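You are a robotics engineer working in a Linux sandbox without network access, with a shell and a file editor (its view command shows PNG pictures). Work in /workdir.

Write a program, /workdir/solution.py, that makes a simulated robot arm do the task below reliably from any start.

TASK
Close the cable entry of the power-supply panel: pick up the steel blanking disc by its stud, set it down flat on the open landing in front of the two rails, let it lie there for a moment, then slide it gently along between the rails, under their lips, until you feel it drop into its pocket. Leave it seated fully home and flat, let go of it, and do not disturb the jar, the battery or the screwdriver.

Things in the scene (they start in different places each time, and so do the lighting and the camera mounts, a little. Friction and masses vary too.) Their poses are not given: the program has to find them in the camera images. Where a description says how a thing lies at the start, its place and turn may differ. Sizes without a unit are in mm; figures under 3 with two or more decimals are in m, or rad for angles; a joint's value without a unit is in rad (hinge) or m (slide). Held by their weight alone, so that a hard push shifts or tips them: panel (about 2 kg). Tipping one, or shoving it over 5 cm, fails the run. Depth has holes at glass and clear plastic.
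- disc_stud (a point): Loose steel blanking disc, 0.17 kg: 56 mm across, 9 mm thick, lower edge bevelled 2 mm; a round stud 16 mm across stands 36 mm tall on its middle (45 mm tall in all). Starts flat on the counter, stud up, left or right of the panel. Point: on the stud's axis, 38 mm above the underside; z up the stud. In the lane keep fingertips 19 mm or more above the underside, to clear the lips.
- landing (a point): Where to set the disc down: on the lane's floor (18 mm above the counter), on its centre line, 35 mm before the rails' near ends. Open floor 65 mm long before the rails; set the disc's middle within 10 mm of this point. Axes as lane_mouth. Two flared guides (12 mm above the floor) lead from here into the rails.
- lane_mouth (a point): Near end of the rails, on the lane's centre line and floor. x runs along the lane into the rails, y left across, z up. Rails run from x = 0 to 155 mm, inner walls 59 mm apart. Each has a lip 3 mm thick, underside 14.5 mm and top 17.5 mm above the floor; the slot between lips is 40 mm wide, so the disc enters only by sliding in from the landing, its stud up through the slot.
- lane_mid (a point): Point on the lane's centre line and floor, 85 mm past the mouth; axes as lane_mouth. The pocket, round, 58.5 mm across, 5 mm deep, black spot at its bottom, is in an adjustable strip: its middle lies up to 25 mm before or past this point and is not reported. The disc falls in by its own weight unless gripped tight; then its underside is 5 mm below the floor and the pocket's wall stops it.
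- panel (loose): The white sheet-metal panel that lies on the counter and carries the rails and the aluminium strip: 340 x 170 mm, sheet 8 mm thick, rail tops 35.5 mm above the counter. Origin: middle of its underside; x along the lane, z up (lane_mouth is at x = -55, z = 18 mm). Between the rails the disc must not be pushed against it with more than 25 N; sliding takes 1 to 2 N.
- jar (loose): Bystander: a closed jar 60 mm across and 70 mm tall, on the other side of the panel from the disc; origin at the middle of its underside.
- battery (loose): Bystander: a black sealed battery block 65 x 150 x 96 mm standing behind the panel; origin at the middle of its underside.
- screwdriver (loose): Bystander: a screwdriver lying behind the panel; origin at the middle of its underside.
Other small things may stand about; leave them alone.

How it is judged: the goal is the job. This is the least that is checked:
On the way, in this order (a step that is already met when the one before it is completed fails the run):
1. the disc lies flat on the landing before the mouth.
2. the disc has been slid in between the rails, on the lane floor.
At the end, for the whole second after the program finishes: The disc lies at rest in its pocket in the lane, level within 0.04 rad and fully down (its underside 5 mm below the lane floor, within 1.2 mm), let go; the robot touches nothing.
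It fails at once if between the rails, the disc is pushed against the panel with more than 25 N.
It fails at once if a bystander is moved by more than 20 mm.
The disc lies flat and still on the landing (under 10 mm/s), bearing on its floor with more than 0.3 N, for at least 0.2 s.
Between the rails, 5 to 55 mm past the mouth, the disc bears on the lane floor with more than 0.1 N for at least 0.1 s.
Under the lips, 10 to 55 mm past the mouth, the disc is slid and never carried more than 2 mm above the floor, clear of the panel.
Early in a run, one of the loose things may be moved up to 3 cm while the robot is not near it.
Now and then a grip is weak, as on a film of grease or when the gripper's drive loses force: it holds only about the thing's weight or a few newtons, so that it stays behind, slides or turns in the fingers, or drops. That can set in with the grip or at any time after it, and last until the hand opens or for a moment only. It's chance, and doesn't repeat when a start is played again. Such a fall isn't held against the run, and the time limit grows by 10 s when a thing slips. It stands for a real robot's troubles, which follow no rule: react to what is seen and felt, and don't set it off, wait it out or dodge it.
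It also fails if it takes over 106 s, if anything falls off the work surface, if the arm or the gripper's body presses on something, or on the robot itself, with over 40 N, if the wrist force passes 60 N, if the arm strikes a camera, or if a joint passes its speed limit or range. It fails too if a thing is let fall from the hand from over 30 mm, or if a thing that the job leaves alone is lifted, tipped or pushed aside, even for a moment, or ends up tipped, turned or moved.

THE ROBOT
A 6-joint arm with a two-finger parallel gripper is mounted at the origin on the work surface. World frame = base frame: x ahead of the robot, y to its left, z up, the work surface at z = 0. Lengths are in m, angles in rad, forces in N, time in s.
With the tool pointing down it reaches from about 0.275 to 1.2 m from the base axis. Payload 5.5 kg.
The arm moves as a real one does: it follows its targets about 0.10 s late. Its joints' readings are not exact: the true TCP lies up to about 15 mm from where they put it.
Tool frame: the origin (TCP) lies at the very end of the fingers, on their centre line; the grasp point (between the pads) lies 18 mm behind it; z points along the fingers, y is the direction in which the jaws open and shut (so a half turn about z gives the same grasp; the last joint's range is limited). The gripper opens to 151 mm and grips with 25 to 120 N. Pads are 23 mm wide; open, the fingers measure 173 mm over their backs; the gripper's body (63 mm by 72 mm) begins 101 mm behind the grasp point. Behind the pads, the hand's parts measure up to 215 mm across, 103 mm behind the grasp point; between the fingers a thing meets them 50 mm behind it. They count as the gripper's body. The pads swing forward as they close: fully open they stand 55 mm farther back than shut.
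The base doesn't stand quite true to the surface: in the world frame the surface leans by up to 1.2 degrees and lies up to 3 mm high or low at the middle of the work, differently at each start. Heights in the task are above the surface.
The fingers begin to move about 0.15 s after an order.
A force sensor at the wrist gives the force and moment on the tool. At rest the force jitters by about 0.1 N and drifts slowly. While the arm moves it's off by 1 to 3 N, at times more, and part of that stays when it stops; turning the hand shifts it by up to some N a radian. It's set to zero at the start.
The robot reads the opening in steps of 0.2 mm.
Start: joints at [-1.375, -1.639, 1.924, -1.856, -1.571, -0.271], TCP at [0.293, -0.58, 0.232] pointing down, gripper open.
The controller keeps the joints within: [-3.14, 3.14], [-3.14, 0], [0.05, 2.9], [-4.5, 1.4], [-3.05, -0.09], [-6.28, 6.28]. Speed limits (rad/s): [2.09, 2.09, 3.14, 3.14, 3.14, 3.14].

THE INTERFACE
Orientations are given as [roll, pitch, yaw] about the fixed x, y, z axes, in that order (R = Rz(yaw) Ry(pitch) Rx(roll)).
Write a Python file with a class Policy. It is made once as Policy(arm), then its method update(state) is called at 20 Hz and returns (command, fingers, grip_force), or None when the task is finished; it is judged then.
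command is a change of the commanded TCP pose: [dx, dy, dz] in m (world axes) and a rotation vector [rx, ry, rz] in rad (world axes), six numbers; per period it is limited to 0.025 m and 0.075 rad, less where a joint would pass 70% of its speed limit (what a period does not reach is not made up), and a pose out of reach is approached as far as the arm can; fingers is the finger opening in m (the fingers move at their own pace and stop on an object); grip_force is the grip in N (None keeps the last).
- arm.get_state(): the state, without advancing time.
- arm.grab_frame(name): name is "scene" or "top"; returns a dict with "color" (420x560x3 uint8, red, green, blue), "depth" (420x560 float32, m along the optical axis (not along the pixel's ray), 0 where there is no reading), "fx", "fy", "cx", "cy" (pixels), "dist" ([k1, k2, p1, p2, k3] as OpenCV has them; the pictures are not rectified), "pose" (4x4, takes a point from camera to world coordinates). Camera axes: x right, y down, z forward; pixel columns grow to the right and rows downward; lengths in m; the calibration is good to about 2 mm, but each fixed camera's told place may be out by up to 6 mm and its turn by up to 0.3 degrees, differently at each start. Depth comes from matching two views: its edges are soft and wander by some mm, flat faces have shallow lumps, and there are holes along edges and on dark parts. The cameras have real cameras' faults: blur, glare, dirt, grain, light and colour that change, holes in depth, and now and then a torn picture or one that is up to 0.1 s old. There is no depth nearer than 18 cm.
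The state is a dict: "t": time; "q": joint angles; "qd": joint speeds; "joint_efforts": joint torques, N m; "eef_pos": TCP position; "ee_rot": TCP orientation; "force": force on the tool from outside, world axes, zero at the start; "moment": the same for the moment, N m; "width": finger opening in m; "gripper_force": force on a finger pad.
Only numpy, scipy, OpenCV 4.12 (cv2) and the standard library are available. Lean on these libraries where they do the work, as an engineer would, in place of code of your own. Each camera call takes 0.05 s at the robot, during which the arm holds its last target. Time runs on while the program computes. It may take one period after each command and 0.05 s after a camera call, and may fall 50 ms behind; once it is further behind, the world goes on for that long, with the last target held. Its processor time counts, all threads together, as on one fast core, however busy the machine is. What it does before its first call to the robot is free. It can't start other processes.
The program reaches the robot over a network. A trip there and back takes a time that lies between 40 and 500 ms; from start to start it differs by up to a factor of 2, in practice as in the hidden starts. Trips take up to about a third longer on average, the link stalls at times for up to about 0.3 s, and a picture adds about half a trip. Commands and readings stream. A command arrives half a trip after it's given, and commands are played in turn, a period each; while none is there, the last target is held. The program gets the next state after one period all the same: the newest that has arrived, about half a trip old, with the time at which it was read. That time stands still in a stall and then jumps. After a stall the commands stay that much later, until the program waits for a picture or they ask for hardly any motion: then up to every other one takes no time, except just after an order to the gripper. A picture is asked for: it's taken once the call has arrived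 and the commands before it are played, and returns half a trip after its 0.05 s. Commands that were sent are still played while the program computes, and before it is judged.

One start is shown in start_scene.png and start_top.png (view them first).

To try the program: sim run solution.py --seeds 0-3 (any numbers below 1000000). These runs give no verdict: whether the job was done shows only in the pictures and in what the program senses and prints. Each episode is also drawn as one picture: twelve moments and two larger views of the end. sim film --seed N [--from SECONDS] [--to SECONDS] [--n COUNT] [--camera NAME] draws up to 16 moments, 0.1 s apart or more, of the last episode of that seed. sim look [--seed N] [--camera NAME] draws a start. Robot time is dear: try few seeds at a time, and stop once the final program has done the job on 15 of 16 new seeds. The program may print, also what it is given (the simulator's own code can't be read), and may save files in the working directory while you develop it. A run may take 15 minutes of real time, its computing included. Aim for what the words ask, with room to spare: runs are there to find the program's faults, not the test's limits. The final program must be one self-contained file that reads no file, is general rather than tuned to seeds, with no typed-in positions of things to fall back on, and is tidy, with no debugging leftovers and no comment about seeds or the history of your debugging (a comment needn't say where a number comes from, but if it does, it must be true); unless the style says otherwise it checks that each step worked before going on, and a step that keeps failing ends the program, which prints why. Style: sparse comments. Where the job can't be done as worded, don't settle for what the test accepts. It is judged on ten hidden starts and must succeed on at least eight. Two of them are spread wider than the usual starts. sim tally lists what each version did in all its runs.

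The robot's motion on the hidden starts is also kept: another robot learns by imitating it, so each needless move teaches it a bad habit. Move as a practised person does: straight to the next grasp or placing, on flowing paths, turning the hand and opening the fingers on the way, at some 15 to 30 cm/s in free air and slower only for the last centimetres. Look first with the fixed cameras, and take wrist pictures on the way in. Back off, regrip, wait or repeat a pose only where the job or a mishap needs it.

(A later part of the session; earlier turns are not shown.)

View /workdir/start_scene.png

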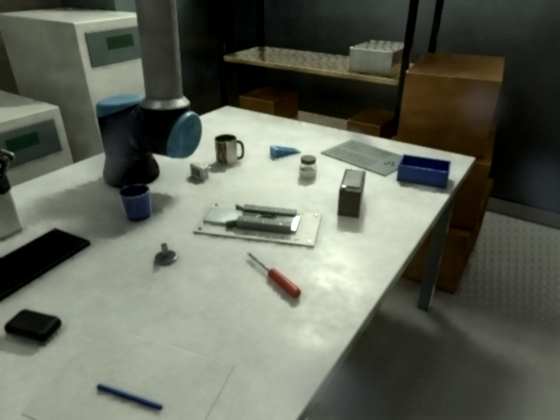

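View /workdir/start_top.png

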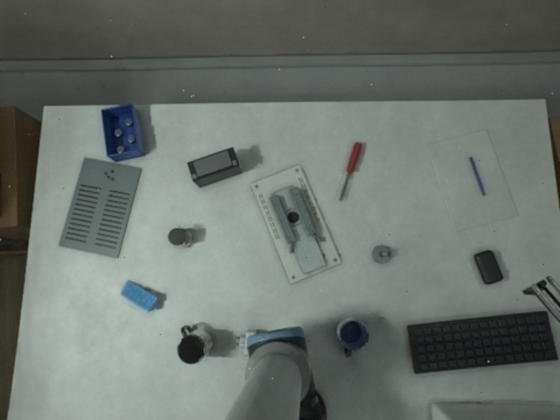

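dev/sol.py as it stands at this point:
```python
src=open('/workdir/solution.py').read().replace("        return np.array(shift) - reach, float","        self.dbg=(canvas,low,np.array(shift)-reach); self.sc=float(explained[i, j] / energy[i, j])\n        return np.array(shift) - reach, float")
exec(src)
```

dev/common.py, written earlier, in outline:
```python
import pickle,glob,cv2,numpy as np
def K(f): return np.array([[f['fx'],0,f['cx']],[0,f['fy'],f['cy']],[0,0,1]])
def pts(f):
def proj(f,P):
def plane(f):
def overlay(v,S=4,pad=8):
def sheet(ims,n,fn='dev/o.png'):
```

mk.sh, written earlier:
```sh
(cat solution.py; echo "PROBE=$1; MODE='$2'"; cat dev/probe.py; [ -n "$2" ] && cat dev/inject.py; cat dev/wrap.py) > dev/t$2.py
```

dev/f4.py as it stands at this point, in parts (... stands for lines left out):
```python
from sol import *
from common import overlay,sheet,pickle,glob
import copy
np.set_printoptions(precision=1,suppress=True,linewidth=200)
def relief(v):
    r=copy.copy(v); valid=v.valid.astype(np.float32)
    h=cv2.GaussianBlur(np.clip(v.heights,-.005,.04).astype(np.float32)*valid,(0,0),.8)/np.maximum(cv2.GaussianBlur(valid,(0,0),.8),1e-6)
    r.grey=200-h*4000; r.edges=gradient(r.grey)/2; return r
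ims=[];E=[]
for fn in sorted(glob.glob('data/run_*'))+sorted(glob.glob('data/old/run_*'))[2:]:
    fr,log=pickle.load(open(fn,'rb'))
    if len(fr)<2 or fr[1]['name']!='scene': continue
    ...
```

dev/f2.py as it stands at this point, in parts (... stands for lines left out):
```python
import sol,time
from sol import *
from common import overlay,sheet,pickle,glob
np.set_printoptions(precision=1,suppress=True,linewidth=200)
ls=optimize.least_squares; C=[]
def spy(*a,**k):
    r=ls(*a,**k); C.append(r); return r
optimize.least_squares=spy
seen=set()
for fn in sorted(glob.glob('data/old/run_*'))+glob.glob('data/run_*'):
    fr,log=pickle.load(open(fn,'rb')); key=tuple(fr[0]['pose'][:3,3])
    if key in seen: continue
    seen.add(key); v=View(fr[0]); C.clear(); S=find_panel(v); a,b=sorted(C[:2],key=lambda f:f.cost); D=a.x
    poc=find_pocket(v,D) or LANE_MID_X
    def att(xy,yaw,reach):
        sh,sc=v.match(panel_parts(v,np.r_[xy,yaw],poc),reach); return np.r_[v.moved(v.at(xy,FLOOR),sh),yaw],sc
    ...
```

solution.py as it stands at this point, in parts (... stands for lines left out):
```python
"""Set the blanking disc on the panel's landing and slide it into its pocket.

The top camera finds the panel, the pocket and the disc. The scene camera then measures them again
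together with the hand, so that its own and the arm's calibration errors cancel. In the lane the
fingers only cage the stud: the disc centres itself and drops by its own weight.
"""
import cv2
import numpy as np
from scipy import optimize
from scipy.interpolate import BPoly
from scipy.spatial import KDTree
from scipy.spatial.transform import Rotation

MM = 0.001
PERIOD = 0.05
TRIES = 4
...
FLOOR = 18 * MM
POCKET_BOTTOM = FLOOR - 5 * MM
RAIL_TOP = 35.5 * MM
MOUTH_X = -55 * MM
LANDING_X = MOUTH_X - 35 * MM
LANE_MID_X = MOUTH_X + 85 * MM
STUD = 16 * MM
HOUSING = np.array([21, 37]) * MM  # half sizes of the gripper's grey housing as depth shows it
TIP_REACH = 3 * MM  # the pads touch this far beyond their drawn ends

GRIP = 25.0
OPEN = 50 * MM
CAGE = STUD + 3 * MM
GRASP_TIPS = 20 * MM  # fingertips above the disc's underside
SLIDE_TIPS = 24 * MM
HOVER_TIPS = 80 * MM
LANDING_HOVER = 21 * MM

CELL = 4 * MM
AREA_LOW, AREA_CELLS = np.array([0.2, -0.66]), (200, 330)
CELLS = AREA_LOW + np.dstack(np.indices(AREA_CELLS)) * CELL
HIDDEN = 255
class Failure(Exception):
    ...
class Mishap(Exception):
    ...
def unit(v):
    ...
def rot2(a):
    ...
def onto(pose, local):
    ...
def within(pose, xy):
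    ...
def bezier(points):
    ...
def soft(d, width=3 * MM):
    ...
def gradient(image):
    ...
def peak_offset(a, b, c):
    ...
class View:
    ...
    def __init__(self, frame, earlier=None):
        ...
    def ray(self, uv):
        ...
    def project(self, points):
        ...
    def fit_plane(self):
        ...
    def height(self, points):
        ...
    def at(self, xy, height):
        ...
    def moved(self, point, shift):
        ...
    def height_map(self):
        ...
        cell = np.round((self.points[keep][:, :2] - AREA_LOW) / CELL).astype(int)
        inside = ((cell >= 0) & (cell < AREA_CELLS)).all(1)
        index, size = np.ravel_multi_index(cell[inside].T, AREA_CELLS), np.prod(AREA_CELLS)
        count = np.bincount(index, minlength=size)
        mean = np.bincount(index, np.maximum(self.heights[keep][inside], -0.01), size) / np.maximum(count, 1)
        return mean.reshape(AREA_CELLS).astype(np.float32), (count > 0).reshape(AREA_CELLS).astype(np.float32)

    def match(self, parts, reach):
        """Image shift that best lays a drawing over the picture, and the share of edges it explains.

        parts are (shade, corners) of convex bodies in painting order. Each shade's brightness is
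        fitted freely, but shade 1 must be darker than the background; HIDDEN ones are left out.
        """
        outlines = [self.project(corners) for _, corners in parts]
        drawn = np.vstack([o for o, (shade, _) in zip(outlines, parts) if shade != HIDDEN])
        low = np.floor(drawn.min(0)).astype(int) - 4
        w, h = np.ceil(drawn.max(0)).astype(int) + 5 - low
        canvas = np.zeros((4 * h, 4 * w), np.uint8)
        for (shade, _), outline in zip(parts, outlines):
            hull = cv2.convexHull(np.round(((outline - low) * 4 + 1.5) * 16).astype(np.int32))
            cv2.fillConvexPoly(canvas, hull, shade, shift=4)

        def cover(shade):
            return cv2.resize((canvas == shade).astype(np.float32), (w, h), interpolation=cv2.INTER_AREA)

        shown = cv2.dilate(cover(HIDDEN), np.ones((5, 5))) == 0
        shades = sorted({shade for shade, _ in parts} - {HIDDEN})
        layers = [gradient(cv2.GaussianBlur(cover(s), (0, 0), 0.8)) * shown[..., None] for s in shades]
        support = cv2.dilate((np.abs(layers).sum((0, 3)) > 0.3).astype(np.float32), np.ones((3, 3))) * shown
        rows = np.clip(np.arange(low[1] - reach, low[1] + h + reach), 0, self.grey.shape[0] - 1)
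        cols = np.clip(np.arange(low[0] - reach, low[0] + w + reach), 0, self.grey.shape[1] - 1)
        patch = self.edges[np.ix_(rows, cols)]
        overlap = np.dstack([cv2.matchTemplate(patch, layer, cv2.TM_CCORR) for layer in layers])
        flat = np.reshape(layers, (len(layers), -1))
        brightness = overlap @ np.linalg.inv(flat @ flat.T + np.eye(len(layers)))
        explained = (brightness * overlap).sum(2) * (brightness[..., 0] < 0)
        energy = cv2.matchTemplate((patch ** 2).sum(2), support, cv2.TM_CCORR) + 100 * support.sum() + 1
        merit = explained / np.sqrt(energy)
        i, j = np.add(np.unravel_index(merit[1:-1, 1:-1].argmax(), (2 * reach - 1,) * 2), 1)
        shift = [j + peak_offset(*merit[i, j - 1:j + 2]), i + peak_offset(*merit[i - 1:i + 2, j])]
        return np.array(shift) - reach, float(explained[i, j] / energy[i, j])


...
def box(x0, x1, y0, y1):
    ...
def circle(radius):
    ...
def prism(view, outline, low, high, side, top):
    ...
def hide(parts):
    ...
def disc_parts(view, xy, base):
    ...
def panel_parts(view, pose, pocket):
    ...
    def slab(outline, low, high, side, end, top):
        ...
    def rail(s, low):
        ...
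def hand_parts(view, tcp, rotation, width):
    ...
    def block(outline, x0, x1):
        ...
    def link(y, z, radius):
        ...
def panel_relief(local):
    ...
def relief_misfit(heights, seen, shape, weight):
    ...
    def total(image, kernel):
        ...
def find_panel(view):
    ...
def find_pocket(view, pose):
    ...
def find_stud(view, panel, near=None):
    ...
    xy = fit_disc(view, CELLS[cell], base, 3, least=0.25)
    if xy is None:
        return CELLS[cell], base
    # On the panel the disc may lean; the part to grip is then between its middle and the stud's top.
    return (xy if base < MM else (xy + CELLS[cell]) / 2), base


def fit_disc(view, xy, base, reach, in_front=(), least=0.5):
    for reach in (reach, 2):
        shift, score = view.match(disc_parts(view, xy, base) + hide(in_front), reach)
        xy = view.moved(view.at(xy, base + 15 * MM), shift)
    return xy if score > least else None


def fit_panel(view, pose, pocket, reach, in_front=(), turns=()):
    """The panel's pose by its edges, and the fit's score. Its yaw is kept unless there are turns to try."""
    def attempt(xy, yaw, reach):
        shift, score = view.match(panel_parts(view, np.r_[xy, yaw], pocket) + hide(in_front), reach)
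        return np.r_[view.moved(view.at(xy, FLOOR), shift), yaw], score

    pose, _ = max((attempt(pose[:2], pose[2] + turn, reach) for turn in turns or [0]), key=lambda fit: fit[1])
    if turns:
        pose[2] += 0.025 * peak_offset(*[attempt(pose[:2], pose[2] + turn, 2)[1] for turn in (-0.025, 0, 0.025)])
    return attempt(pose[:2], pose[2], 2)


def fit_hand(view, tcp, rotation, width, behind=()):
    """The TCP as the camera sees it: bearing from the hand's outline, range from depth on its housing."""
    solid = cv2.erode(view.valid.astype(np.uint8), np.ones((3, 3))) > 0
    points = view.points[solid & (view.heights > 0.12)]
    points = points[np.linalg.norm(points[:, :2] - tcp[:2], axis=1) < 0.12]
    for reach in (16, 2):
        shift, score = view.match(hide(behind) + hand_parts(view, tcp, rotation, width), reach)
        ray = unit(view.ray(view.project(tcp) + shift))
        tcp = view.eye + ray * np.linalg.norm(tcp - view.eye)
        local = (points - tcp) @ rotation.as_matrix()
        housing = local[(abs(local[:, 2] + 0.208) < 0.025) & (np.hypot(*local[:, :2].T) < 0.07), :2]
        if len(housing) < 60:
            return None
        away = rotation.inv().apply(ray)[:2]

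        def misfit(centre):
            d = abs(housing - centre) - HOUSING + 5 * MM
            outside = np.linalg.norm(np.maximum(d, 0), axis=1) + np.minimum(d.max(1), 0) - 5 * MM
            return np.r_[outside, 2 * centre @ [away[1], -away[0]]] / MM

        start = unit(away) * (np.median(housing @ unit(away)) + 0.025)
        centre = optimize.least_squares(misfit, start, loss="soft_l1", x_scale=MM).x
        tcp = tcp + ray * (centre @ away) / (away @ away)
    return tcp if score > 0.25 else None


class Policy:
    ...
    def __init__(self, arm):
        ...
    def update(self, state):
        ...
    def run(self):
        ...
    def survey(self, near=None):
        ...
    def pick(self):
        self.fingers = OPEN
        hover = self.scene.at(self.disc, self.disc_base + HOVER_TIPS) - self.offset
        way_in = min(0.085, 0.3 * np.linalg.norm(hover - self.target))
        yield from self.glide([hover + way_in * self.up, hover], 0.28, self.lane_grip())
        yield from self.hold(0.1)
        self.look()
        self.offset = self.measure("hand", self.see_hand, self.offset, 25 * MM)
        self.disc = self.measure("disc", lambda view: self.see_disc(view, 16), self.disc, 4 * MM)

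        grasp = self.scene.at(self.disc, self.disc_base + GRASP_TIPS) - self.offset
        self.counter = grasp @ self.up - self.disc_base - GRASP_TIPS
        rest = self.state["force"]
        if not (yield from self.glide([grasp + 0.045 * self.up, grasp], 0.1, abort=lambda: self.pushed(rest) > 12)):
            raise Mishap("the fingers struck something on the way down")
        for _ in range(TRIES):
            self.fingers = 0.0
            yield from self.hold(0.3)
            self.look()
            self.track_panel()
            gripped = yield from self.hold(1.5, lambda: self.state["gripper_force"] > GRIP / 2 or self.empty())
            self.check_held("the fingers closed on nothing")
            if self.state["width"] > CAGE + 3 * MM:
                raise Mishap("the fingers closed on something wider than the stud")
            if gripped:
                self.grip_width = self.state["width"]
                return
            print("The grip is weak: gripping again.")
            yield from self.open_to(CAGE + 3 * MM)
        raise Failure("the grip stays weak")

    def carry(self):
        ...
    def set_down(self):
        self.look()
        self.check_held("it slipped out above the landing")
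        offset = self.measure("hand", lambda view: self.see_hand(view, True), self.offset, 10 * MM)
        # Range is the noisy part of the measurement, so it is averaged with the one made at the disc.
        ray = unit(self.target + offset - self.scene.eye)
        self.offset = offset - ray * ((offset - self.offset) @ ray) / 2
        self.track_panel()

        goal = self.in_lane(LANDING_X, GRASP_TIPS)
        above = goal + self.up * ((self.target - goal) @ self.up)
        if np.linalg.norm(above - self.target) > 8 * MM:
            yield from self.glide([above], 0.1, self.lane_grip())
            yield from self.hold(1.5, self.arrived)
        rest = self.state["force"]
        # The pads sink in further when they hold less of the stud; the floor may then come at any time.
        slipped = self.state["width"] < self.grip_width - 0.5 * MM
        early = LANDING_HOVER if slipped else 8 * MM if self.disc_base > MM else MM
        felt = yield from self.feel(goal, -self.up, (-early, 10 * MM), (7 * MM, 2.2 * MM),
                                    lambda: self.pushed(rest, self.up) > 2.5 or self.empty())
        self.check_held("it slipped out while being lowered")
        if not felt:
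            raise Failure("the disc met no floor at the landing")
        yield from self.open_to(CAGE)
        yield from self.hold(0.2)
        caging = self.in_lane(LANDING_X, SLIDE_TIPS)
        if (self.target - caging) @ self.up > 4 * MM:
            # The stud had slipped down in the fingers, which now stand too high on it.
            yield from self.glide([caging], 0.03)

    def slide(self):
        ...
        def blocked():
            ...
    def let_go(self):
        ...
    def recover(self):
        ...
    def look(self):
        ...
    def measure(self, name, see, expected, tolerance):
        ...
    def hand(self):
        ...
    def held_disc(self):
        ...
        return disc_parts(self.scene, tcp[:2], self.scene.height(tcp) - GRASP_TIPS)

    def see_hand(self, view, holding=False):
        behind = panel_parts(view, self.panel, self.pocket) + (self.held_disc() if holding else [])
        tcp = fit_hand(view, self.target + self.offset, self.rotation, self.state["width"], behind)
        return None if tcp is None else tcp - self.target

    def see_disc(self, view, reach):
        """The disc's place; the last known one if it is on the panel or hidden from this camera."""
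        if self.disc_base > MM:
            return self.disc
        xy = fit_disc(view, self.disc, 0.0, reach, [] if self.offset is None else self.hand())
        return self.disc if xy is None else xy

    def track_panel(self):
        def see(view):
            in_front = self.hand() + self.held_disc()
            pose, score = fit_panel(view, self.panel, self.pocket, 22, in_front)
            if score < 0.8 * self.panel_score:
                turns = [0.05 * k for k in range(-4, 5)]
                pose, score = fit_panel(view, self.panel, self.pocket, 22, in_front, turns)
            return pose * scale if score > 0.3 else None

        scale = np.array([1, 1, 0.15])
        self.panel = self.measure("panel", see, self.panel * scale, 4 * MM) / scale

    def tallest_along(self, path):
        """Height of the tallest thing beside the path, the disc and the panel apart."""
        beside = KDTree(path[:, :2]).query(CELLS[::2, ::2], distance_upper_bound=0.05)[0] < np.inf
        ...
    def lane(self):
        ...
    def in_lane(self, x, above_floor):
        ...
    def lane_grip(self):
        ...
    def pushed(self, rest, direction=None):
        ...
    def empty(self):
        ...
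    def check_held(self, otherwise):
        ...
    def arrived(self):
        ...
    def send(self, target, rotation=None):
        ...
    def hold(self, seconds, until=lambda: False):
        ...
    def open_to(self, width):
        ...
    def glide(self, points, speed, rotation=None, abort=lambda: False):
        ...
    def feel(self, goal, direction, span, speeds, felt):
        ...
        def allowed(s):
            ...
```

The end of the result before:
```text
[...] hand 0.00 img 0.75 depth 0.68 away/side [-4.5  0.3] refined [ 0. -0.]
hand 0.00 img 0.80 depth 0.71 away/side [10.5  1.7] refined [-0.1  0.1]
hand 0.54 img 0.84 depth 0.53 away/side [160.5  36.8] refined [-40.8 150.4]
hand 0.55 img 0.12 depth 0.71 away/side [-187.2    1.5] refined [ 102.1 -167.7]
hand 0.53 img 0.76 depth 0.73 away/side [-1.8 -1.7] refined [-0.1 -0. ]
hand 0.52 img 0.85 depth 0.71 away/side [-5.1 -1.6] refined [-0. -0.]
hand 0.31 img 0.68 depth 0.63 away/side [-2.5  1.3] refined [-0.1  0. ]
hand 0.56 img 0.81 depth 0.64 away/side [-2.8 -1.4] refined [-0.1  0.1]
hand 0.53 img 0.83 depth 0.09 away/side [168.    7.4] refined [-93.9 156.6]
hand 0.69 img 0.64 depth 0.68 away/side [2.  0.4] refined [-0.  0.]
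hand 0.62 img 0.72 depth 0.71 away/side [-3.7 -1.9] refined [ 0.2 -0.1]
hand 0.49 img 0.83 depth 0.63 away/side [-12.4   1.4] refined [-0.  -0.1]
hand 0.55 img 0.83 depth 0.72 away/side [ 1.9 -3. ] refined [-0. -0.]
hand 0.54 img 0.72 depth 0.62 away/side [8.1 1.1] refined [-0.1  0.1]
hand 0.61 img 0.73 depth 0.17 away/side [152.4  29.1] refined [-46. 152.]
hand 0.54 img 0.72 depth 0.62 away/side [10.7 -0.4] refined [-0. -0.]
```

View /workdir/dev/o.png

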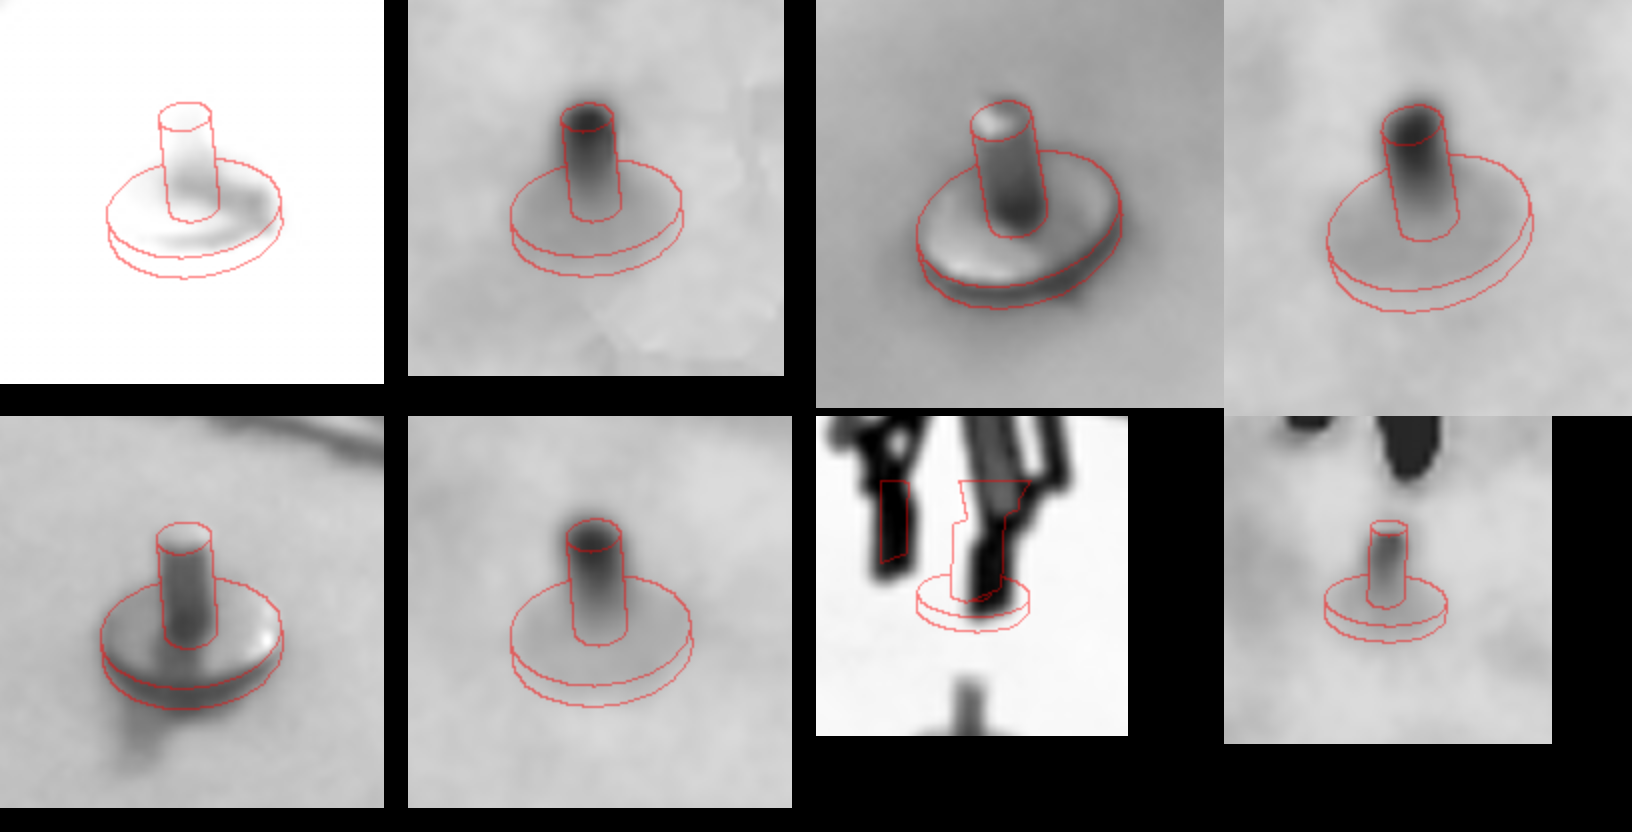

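```bash
cd /workdir; python3 - <<'E'
s=open('solution.py').read()
def R(a,b):
    global s
    assert s.count(a)==1,a; s=s.replace(a,b)
def rep(a,b,new):
    global s
    i=s.index(a); j=s.index(b,i+1); s=s[:i]+new+s[j:]
R("import cv2\n","import copy\n\nimport cv2\n")
R('''    def match(self, parts, reach):''','''    def without(self, parts):
        """This view with no edges where these bodies are."""
        covered = np.zeros(self.grey.shape, np.uint8)
        for _, corners in parts:
            cv2.fillConvexPoly(covered, cv2.convexHull(np.round(self.project(corners)).astype(np.int32)), 1)
        view = copy.copy(self)
        view.edges = self.edges * (cv2.dilate(covered, np.ones((7, 7))) == 0)[..., None]
        return view

    def relief(self):
        """This view with heights in place of brightness: the higher, the darker."""
        valid = self.valid.astype(np.float32)
        heights = cv2.GaussianBlur(np.clip(self.heights, -0.005, 0.04).astype(np.float32) * valid, (0, 0), 0.8)
        view = copy.copy(self)
        view.edges = gradient(-2000 * heights / np.maximum(cv2.GaussianBlur(valid, (0, 0), 0.8), 1e-6))
        return view

    def match(self, parts, reach):''')
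R('''least=0.5):
    for reach''','''least=0.5):
    view = view.without(in_front)
    for reach''')
R('''there are turns to try."""
''','''there are turns to try."""
    view = view.without(in_front)

''')
rep("    def see_disc","    def track_panel",'''    def see_disc(self, view, reach):
        """The disc's place; the last known one unless this camera shows a better."""
        if self.disc_base > MM:
            return self.disc
        hand = [] if self.offset is None else self.hand()
        xy = fit_disc(view, self.disc, 0.0, reach, hand)
        if xy is not None:
            return xy
        # In glare, depth still shows whether the disc has moved.
        rough = fit_disc(view.relief(), self.disc, 0.0, reach, hand)
        if rough is None:
            return self.disc
        xy = fit_disc(view, rough, 0.0, 3, hand, least=0.05)
        xy = rough if xy is None else xy
        return xy if 10 * MM < np.linalg.norm(xy - self.disc) < 50 * MM else self.disc

''')
R("self.disc, 4 * MM)","self.disc, 5 * MM)")
open('solution.py','w').write(s)
E
cat > dev/f5.py <<'E'
from sol import *
from common import overlay,sheet,pickle,glob
np.set_printoptions(precision=1,suppress=True,linewidth=200)
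ims=[]; rng=np.random.default_rng(0)
for fn in sorted(glob.glob('data/old/run_*'))[2:]:
    fr,log=pickle.load(open(fn,'rb'))
    if len(fr)<3 or fr[1]['name']!='scene': continue
    v=View(fr[0]); P=find_panel(v); d=find_stud(v,P)[0]; f=fr[2]; w=View(f)
    R=Rotation.from_matrix(f['rot']); t=fit_hand(w,f['cmd']+f['offset'],R,.05); hs=w.sc; hp=hand_parts(w,t,R,.05)
    if hs<.5: ims.append(overlay(w))
    a=fit_disc(w,d,0,16,hp); E=[];D=[];H=[]
    for k in range(12):
        s=a+.038*np.array([np.cos(k*.52),np.sin(k*.52)]); b=fit_disc(w,s,0,16,hp); E.append(-1 if b is None else np.linalg.norm(b-a)*1000)
        b=fit_disc(w.relief(),s,0,16,hp); D.append(-1 if b is None else np.linalg.norm(b-a)*1000)
        b=fit_hand(w,t+.027*unit(rng.normal(size=3)),R,.05); H.append(-1 if b is None else np.linalg.norm(b-t)*1000)
    print('%.2f'%hs,'disc',np.array([min(E),max(E)]),'depth',np.array([min(D),max(D)]),'hand',np.array([min(H),max(H)]))
sheet(ims,4)
E
python3 dev/f5.py
```

View /workdir/dev/o.png

```text
0.54 disc [0.  0.3] depth [1.9 7.5] hand [0.1 0.2]
0.55 disc [0.  0.6] depth [2.9 9.9] hand [0.  0.3]
0.53 disc [0.  0.2] depth [ 2.  10.7] hand [0.2 1.9]
0.52 disc [0.  0.3] depth [ 1.4 14. ] hand [0.  0.2]
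0.31 disc [0.  0.3] depth [ 3.8 15.8] hand [0.  0.8]
0.56 disc [0.  0.1] depth [ 2.  13.4] hand [0.1 1.2]
0.53 disc [0.  0.3] depth [1.  5.3] hand [0.1 0.5]
0.69 disc [0.1 0.5] depth [-1.  11.6] hand [0.1 1. ]
0.62 disc [0.1 0.4] depth [ 3.7 11. ] hand [0.  0.2]
0.49 disc [0.  0.2] depth [ 2.7 13. ] hand [0.  0.3]
0.55 disc [0.  0.2] depth [3.2 4.7] hand [0.1 0.8]
0.54 disc [0.  0.1] depth [5.6 9.9] hand [0.1 0.8]
0.61 disc [0.  0.9] depth [1.7 5.1] hand [0.  0.2]
0.54 disc [0.  0.1] depth [ 1.8 16.4] hand [0.1 0.8]
```

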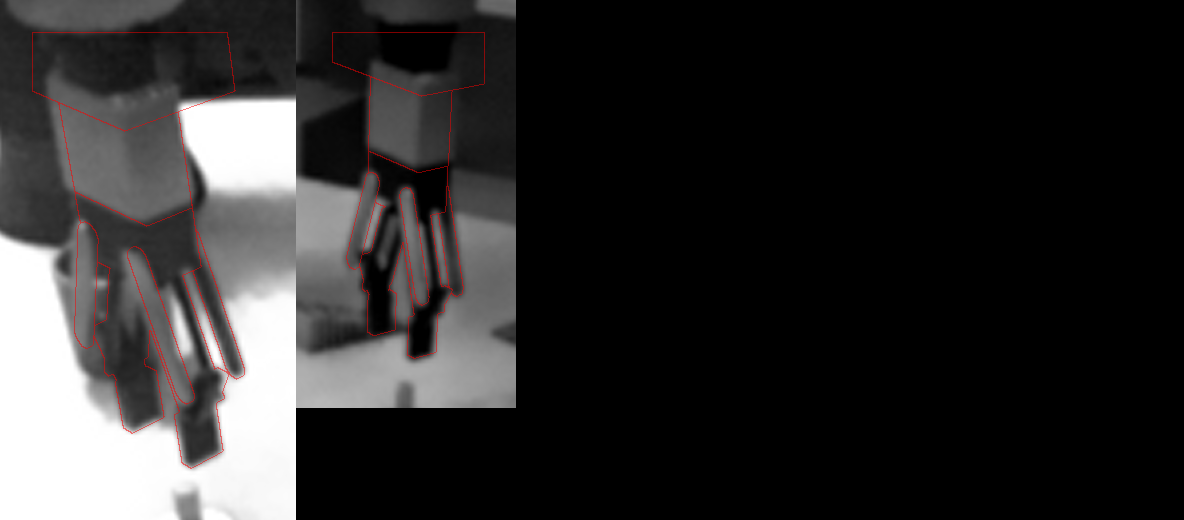

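```bash
cd /workdir; sed -i 's/return tcp if score > 0.25 else None/return tcp if score > 0.15 else None/' solution.py; mkdir -p data/surv; mv data/run_* data/surv; sh dev/mk.sh 1; sim run dev/t.py --seeds 203,206,208,219 || echo; 
```

```text
seed 203: ran (34.87 s, 1.59 s of it while the program computed)
  peaks (forces smoothed over 0.04 s; joint_speed as a share of its limit): {'wrist_N': 26.74, 'joint_speed': 0.27}
  printed:
       hand [-0.8  1.4 -8. ] extra pics 0 t 5.2
       disc [-9.7  8.6] extra pics 1 t 5.9
       panel [ 0.4 -1.9  0. ] extra pics 0 t 7.9
       hand [-0.6 -3.1  0.5] extra pics 0 t 10.7
       panel [0.8 1.4 0. ] extra pics 0 t 10.7
      feel True at 0.3 mm t 15.0
      feel True at -1.8 mm t 21.4
    The disc is seated in its pocket.
      done t 23.0
       panel [ 0.6 -1.   0. ] extra pics 0 t 23.7
      PROBE stud top above seated height: -0.0 mm [1.5 1.5]
    /workdir/data/run_1799217668_1356.pkl
seed 206: ran (38.06 s, 1.44 s of it while the program computed)
  peaks (forces smoothed over 0.04 s; joint_speed as a share of its limit): {'wrist_N': 19.19, 'joint_speed': 0.3}
  printed:
       hand [ -5.5   0.1 -14.2] extra pics 0 t 6.8
       disc [-15.5  17.6] extra pics 1 t 7.4
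       panel [0.3 0.  0. ] extra pics 0 t 9.3
       hand [-1.6  0.8  2.5] extra pics 0 t 12.6
       panel [-0.3 -0.1  0. ] extra pics 0 t 12.6
      feel True at 0.7 mm t 17.1
      feel True at -0.4 mm t 23.9
    The disc is seated in its pocket.
      done t 25.4
       panel [0.9 0.1 0. ] extra pics 0 t 26.1
      PROBE stud top above seated height: -0.1 mm [0.3 0.4]
    /workdir/data/run_1799217666_1361.pkl
seed 208: ran (29.45 s, 1.43 s of it while the program computed)
  peaks (forces smoothed over 0.04 s; joint_speed as a share of its limit): {'wrist_N': 18.43, 'joint_speed': 0.23}
  printed:
       hand [-4.3  1.8 -4.4] extra pics 0 t 4.3
       disc [-0.3  0.3] extra pics 0 t 4.3
       panel [16.6 -4.1  0. ] extra pics 1 t 6.7
       hand [ 1.5 -2.  -2.4] extra pics 0 t 9.8
       panel [ 0. -0.  0.] extra pics 0 t 9.8
      feel True at -2.3 mm t 13.3
      feel True at -1.1 mm t 19.5
    The disc is seated in its pocket.
      done t 21.0
       panel [0.6 0.1 0. ] extra pics 0 t 21.5
      PROBE stud top above seated height: -0.1 mm [4.6 4.7]
    /workdir/data/run_1799217660_1359.pkl
seed 219: ran (29.62 s, 1.36 s of it while the program computed)
  peaks (forces smoothed over 0.04 s; joint_speed as a share of its limit): {'wrist_N': 23.8, 'joint_speed': 0.23}
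  printed:
       hand [ -4.8   1.2 -11.8] extra pics 0 t 4.9
       disc [ 3.1 -1.6] extra pics 0 t 4.9
       panel [-0.6 -0.3  0. ] extra pics 0 t 6.8
       hand [-0.7 -3.7 -2.9] extra pics 0 t 9.8
       panel [0.3 0.9 0. ] extra pics 0 t 9.8
      feel True at -1.9 mm t 13.1
      feel True at -1.0 mm t 18.6
    The disc is seated in its pocket.
      done t 20.2
       panel [ 0.9 -0.2  0. ] extra pics 0 t 20.8
      PROBE stud top above seated height: 0.0 mm [4.3 4.3]
    /workdir/data/run_1799217660_1357.pkl
seed 203 drawn, picture: /workdir/pics/film_59_203.png
seed 206 drawn, picture: /workdir/pics/film_59_206.png
seed 208 drawn, picture: /workdir/pics/film_59_208.png
seed 219 drawn, picture: /workdir/pics/film_59_219.png
4 run
```

```bash
cd /workdir; python3 - <<'E'
s=open('solution.py').read()
def R(a,b):
    global s
    assert s.count(a)==1,a; s=s.replace(a,b)
R('''            raise Failure("the disc met no floor at the landing")
''','''            raise Failure("the disc met no floor at the landing")
        if not slipped:
            self.counter += np.clip((self.state["eef_pos"] - goal) @ self.up, -3 * MM, 3 * MM)
''')
R("SLIDE_TIPS = 24 * MM","SLIDE_TIPS = 25 * MM")
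R("self.hold(1.5, lambda: self.state[\"gripper_force\"]","self.hold(0.7, lambda: self.state[\"gripper_force\"]")
open('solution.py','w').write(s)
E
sed -n '/^class Policy/,/# Seeing/p' solution.py; awk 'length>120' solution.py; sim run solution.py --seeds 300-307 | grep -v drawn
```

```text
class Policy:
    """Things are located as the scene camera sees them; offset is that view minus the arm's readings."""

    def __init__(self, arm):
        cv2.setNumThreads(1)
        self.arm = arm
        self.state = self.previous = arm.get_state()
        self.home = self.target = np.array(self.state["eef_pos"], float)
        self.rotation = Rotation.from_euler("xyz", self.state["ee_rot"])
        self.fingers, self.grip_width = self.state["width"], None
        self.top = self.scene = self.offset = None
        self.up = self.counter = None  # the counter's normal, and its level along it in the arm's readings
        self.panel = self.panel_score = self.pocket = self.disc = self.disc_base = None
        self.steps = self.run()

    def update(self, state):
        self.previous, self.state = self.state, state
        try:
            return next(self.steps, None)
        except Failure as failure:
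            print("Stopped:", failure)
            return None

    def run(self):
        self.survey()
        for _ in range(TRIES):
            try:
                yield from self.pick()
                yield from self.carry()
                yield from self.set_down()
                yield from self.slide()
            except Mishap as mishap:
                print("Fetching the disc again:", mishap)
                yield from self.recover()
            else:
                yield from self.let_go()
                print("The disc is seated in its pocket.")
                return
        raise Failure(f"the disc was lost {TRIES} times")

    # Steps

    def survey(self, near=None):
        for _ in range(TRIES):
            top = self.top = View(self.arm.grab_frame("top"), self.top)
            panel = find_panel(top)
            if panel is None:
                missing = "panel"
                continue
            if self.pocket is None:
                self.pocket = find_pocket(top, panel)
            stud = find_stud(top, panel, near)
            if self.pocket is None or stud is None:
                missing = "upright disc" if stud is None else "pocket"
                continue
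            scene = self.look()
            self.panel, self.panel_score = fit_panel(scene, panel, self.pocket, 22)
            if self.panel_score > 0.35:
                break
            missing = "panel in the scene picture"
        else:
            raise Failure(f"no {missing} found")
        xy, self.disc_base = stud
        self.disc = xy + self.panel[:2] - panel[:2]
        self.disc = self.see_disc(scene, 14)
        self.up = unit(np.r_[-(top.plane[:2] + scene.plane[:2]) / 2, 1])
        if self.offset is None:
            self.offset = (scene.at(self.disc, 0) - top.at(xy, 0)) / 2

    def pick(self):
        self.fingers = OPEN
        hover = self.scene.at(self.disc, self.disc_base + HOVER_TIPS) - self.offset
        way_in = min(0.085, 0.3 * np.linalg.norm(hover - self.target))
        yield from self.glide([hover + way_in * self.up, hover], 0.28, self.lane_grip())
        yield from self.hold(0.1)
        self.look()
        self.offset = self.measure("hand", self.see_hand, self.offset, 25 * MM)
        self.disc = self.measure("disc", lambda view: self.see_disc(view, 16), self.disc, 5 * MM)

        grasp = self.scene.at(self.disc, self.disc_base + GRASP_TIPS) - self.offset
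        self.counter = grasp @ self.up - self.disc_base - GRASP_TIPS
        rest = self.state["force"]
        if not (yield from self.glide([grasp + 0.045 * self.up, grasp], 0.1, abort=lambda: self.pushed(rest) > 12)):
            raise Mishap("the fingers struck something on the way down")
        for _ in range(TRIES):
            self.fingers = 0.0
            yield from self.hold(0.3)
            self.look()
            self.track_panel()
            gripped = yield from self.hold(0.7, lambda: self.state["gripper_force"] > GRIP / 2 or self.empty())
            self.check_held("the fingers closed on nothing")
            if self.state["width"] > CAGE + 3 * MM:
                raise Mishap("the fingers closed on something wider than the stud")
            if gripped:
                self.grip_width = self.state["width"]
                return
            print("The grip is weak: gripping again.")
            yield from self.open_to(CAGE + 3 * MM)
        raise Failure("the grip stays weak")

    def carry(self):
        """Come in level from the lane's open end: should the disc slip, nothing is pressed down on it."""
        hover = self.in_lane(LANDING_X, LANDING_HOVER + GRASP_TIPS)
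        entry = hover - self.lane() * min(0.09, 0.3 * np.linalg.norm(hover - self.target))
        tallest = self.tallest_along(bezier([self.target] * 3 + [entry, hover]) + self.offset)
        level = max(FLOOR + LANDING_HOVER, self.disc_base + 35 * MM, 1.5 * tallest + 10 * MM)
        rise = self.target + (level - self.disc_base) * self.up
        yield from self.glide([rise, rise, entry, hover], 0.22, self.lane_grip(), self.empty)
        yield from self.hold(0.1, self.empty)
        self.check_held("it slipped out on the way")

    def set_down(self):
        self.look()
        self.check_held("it slipped out above the landing")
        offset = self.measure("hand", lambda view: self.see_hand(view, True), self.offset, 10 * MM)
        # Range is the noisy part of the measurement, so it is averaged with the one made at the disc.
        ray = unit(self.target + offset - self.scene.eye)
        self.offset = offset - ray * ((offset - self.offset) @ ray) / 2
        self.track_panel()

        goal = self.in_lane(LANDING_X, GRASP_TIPS)
        above = goal + self.up * ((self.target - goal) @ self.up)
        if np.linalg.norm(above - self.target) > 8 * MM:
            yield from self.glide([above], 0.1, self.lane_grip())
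            yield from self.hold(1.5, self.arrived)
        rest = self.state["force"]
        # The pads sink in further when they hold less of the stud; the floor may then come at any time.
        slipped = self.state["width"] < self.grip_width - 0.5 * MM
        early = LANDING_HOVER if slipped else 8 * MM if self.disc_base > MM else MM
        felt = yield from self.feel(goal, -self.up, (-early, 10 * MM), (7 * MM, 2.2 * MM),
                                    lambda: self.pushed(rest, self.up) > 2.5 or self.empty())
        self.check_held("it slipped out while being lowered")
        if not felt:
            raise Failure("the disc met no floor at the landing")
        if not slipped:
            self.counter += np.clip((self.state["eef_pos"] - goal) @ self.up, -3 * MM, 3 * MM)
        yield from self.open_to(CAGE)
        yield from self.hold(0.2)
        caging = self.in_lane(LANDING_X, SLIDE_TIPS)
        if (self.target - caging) @ self.up > 4 * MM:
            # The stud had slipped down in the fingers, which now stand too high on it.
            yield from self.glide([caging], 0.03)

    def slide(self):
        lane, across = self.lane(), np.cross(self.up, self.lane())
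        # The rear pad trails the disc's middle by half the cage's play, and the pocket has play too.
        wall = self.in_lane(self.pocket + 3 * MM, SLIDE_TIPS)
        rest, speed = self.state["force"], 40 * MM

        def blocked():
            return self.state["gripper_force"] > 1.7 or self.pushed(rest, -lane) > 5

        for _ in range(TRIES):
            if not (yield from self.feel(wall, lane, (-4 * MM, 16 * MM), (speed, 3.5 * MM), blocked)):
                raise Mishap("no pocket wall was felt")
            stop = self.state["eef_pos"]
            if (wall - stop) @ lane < 7 * MM:
                return
            print(f"The disc caught {(wall - stop) @ lane / MM:.0f} mm short of the pocket: easing off.")
            sideways = across * np.clip((self.state["force"] - rest) @ across, -2, 2) * MM
            wall, speed = wall + sideways, 15 * MM
            yield from self.glide([stop - 5 * MM * lane + sideways], 0.03)
            yield from self.hold(1.5, self.arrived)
        yield from self.let_go()
        raise Failure("the disc keeps jamming short of its pocket")

    def let_go(self):
        yield from self.open_to(35 * MM)
        yield from self.glide([self.target + 0.06 * self.up], 0.15)

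    def recover(self):
        near = (self.state["eef_pos"] + self.offset)[:2]
        yield from self.open_to(OPEN)
        climb = FLOOR + HOVER_TIPS - self.scene.height(self.target + self.offset)
        yield from self.glide([self.target + max(climb, 0) * self.up], 0.15)
        xy = fit_disc(self.look(), near, 0.0, 25, self.hand(), least=0.6)
        if xy is not None and (abs(within(self.panel, xy)) > [0.2, 0.115]).any():
            self.disc, self.disc_base = xy, 0.0
            return
        # Only the top camera can make the disc out on the panel, and the arm is in its way.
        yield from self.glide([np.r_[self.target[:2], self.home[2]], self.home], 0.28)
        self.survey(near)
        x, y = within(self.panel, self.disc)
        if MOUTH_X - 15 * MM < x < 0.1 and abs(y) < 0.02 and self.disc_base > 0:
            raise Failure("the disc lies between the rails, where it cannot be lifted")

    # Seeing
seed 300: ran (27.61 s, 1.16 s of it while the program computed)
  peaks (forces smoothed over 0.04 s; joint_speed as a share of its limit): {'wrist_N': 10.98, 'joint_speed': 0.33}
  printed:
    The disc is seated in its pocket.
seed 301: ran (25.47 s, 1.05 s of it while the program computed)
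  peaks (forces smoothed over 0.04 s; joint_speed as a share of its limit): {'wrist_N': 10.64, 'joint_speed': 0.36}
  printed:
    The disc is seated in its pocket.
seed 302: ran (21.67 s, 1.25 s of it while the program computed)
  peaks (forces smoothed over 0.04 s; joint_speed as a share of its limit): {'wrist_N': 7.64, 'joint_speed': 0.2}
  printed:
    The disc is seated in its pocket.
seed 303: ran (28.69 s, 1.12 s of it while the program computed)
  peaks (forces smoothed over 0.04 s; joint_speed as a share of its limit): {'wrist_N': 12.27, 'joint_speed': 0.39}
  printed:
    The disc is seated in its pocket.
seed 304: ran (21.52 s, 0.84 s of it while the program computed)
  peaks (forces smoothed over 0.04 s; joint_speed as a share of its limit): {'wrist_N': 12.45, 'joint_speed': 0.23}
  printed:
    The disc is seated in its pocket.
seed 305: ran (35.46 s, 0.88 s of it while the program computed)
  peaks (forces smoothed over 0.04 s; joint_speed as a share of its limit): {'wrist_N': 12.92, 'joint_speed': 0.31}
  printed:
    Fetching the disc again: it slipped out on the way
    The disc is seated in its pocket.
seed 306: ran (28.88 s, 1.17 s of it while the program computed)
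  peaks (forces smoothed over 0.04 s; joint_speed as a share of its limit): {'wrist_N': 17.37, 'joint_speed': 0.28}
  printed:
    The disc is seated in its pocket.
seed 307: ran (24.9 s, 0.95 s of it while the program computed)
  peaks (forces smoothed over 0.04 s; joint_speed as a share of its limit): {'wrist_N': 10.73, 'joint_speed': 0.29}
  printed:
    The disc is seated in its pocket.
8 run
```

```bash
cd /workdir; sim run solution.py --seeds 308-315 | grep -v drawn; python3 - <<'E'
import glob,cv2,numpy as np,re,os
ims=[]
for s in range(300,316):
    f=max(glob.glob(f'pics/film_*_{s}.png'),key=os.path.getmtime); im=cv2.imread(f)[675:,600:]
    c=cv2.resize(im[130:310,190:430],None,fx=2,fy=2,interpolation=cv2.INTER_CUBIC); cv2.putText(c,str(s),(5,20),0,.7,(0,255,255),2); ims.append(c)
cv2.imwrite('dev/o.png',np.vstack([np.hstack(ims[i:i+4]) for i in range(0,16,4)]))
E
sim film --seed 305 --from 7 --to 22 --n 16; sim tally | tail -8
```

View /workdir/dev/o.png

```text
seed 308: ran (22.67 s, 1.3 s of it while the program computed)
  peaks (forces smoothed over 0.04 s; joint_speed as a share of its limit): {'wrist_N': 13.71, 'joint_speed': 0.22}
  printed:
    The disc is seated in its pocket.
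seed 309: ran (23.52 s, 1.44 s of it while the program computed)
  peaks (forces smoothed over 0.04 s; joint_speed as a share of its limit): {'wrist_N': 11.03, 'joint_speed': 0.21}
  printed:
    The disc is seated in its pocket.
seed 310: ran (27.69 s, 1.6 s of it while the program computed)
  peaks (forces smoothed over 0.04 s; joint_speed as a share of its limit): {'wrist_N': 11.8, 'joint_speed': 0.29}
  printed:
    The disc is seated in its pocket.
seed 311: ran (30.36 s, 1.38 s of it while the program computed)
  peaks (forces smoothed over 0.04 s; joint_speed as a share of its limit): {'wrist_N': 12.36, 'joint_speed': 0.37}
  printed:
    The disc is seated in its pocket.
seed 312: ran (24.6 s, 1.37 s of it while the program computed)
  peaks (forces smoothed over 0.04 s; joint_speed as a share of its limit): {'wrist_N': 12.12, 'joint_speed': 0.31}
  printed:
    The disc is seated in its pocket.
seed 313: ran (28.23 s, 0.78 s of it while the program computed)
  peaks (forces smoothed over 0.04 s; joint_speed as a share of its limit): {'wrist_N': 11.2, 'joint_speed': 0.35}
  printed:
    The disc is seated in its pocket.
seed 314: ran (26.12 s, 1.41 s of it while the program computed)
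  peaks (forces smoothed over 0.04 s; joint_speed as a share of its limit): {'wrist_N': 13.41, 'joint_speed': 0.42}
  printed:
    The disc is seated in its pocket.
seed 315: ran (25.37 s, 1.03 s of it while the program computed)
  peaks (forces smoothed over 0.04 s; joint_speed as a share of its limit): {'wrist_N': 10.87, 'joint_speed': 0.22}
  printed:
    The disc is seated in its pocket.
8 run
picture: /workdir/pics/part_0_305.png
version 10, dev/tlate.py: 1 runs, on seeds 12; peak wrist force 61 N, highest fall 15 mm, largest shift of a thing to be left alone 0 mm
version 11, dev/tlate.py: 3 runs, on seeds 12-14; peak wrist force 50 N, highest fall 9 mm, largest shift of a thing to be left alone 0 mm
version 12, dev/tlate.py: 1 runs, on seeds 12; peak wrist force 15 N, highest fall 9 mm, largest shift of a thing to be left alone 0 mm
version 13, solution.py: 8 runs, on seeds 100-107; peak wrist force 12 N, highest fall 0 mm, largest shift of a thing to be left alone 0 mm
version 14, dev/t.py: 1 runs, on seeds 105; peak wrist force 0 N, highest fall 0 mm, largest shift of a thing to be left alone 0 mm
version 15, dev/ts.py: 21 runs, on seeds 105,200-219; peak wrist force 0 N, highest fall 0 mm, largest shift of a thing to be left alone 0 mm
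version 16, dev/t.py: 4 runs, on seeds 203,206,208,219; peak wrist force 27 N, highest fall 0 mm, largest shift of a thing to be left alone 0 mm
version 17, solution.py as it stands: 16 runs, on seeds 300-315; peak wrist force 17 N, highest fall 0 mm, largest shift of a thing to be left alone 0 mm
```

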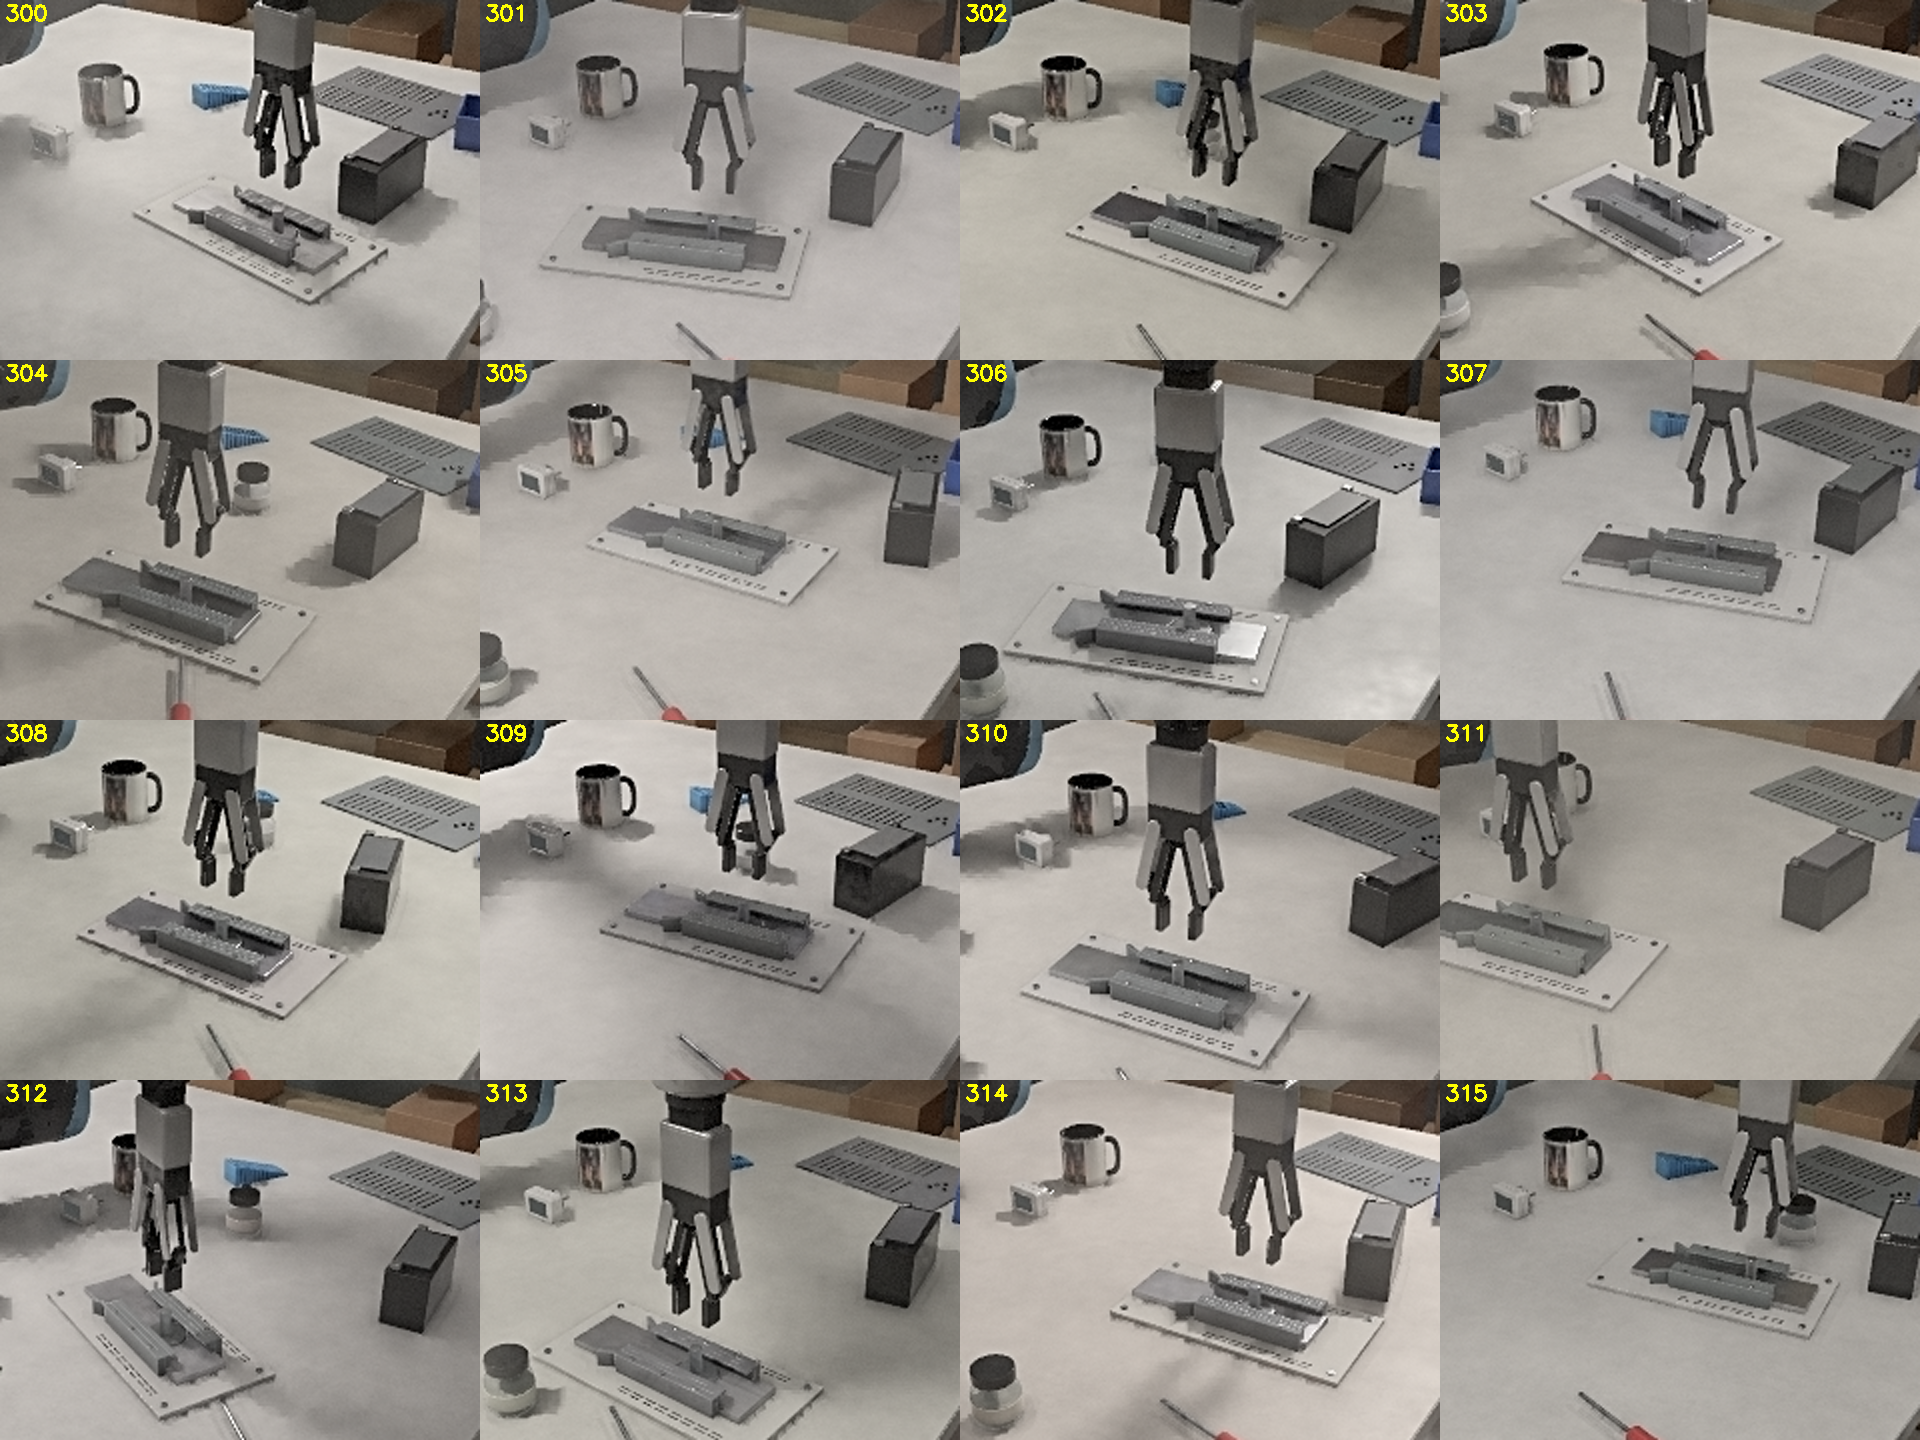

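View /workdir/pics/part_0_305.png

```bash
cd /workdir; grep -nE "dbg|seed|open\(|pickle|SCREWS" solution.py; for n in $(grep -oP "(?<=def )\w+|^[A-Z_]+(?= =)" solution.py | sort -u); do [ $(grep -cw $n solution.py) -lt 2 ] && echo "unused: $n"; done; wc -l solution.py
```

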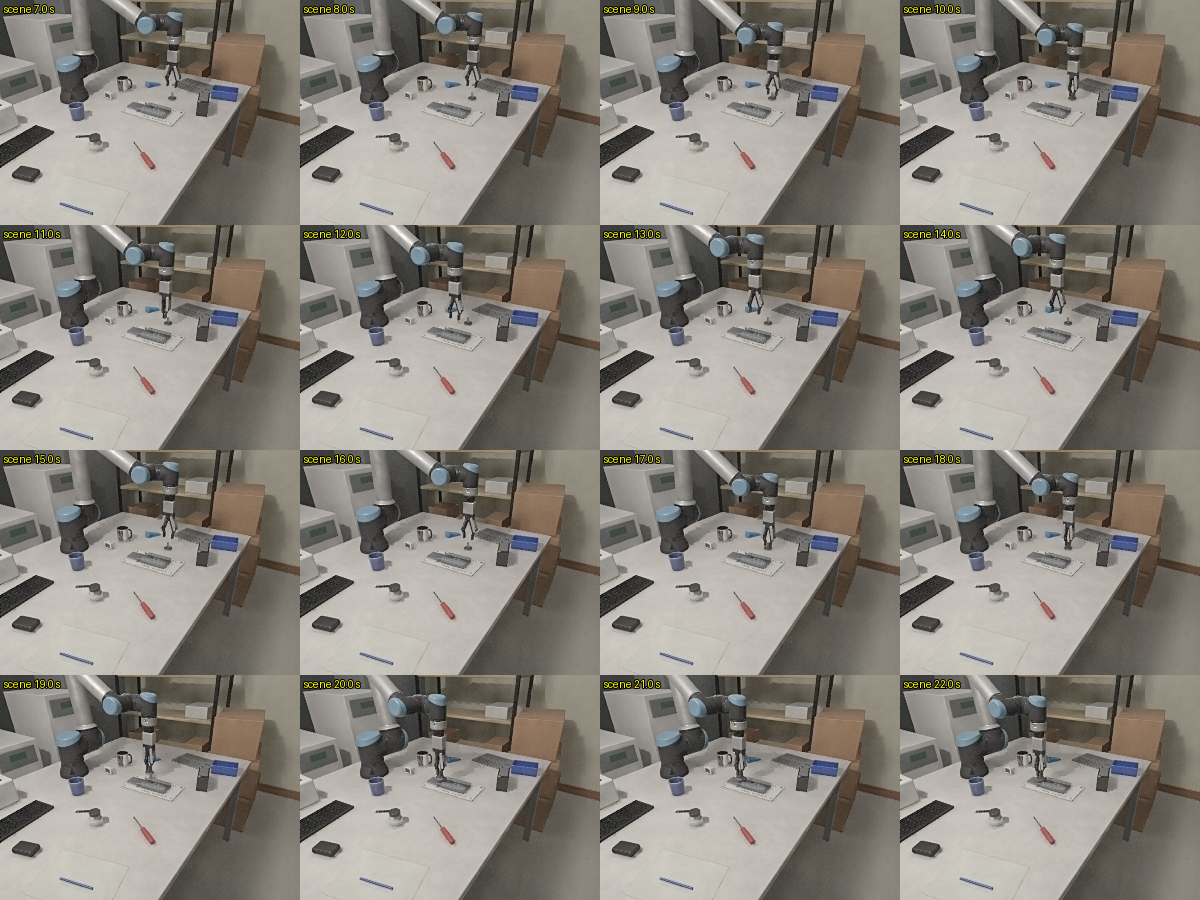

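```text
unused: update
742 solution.py
```

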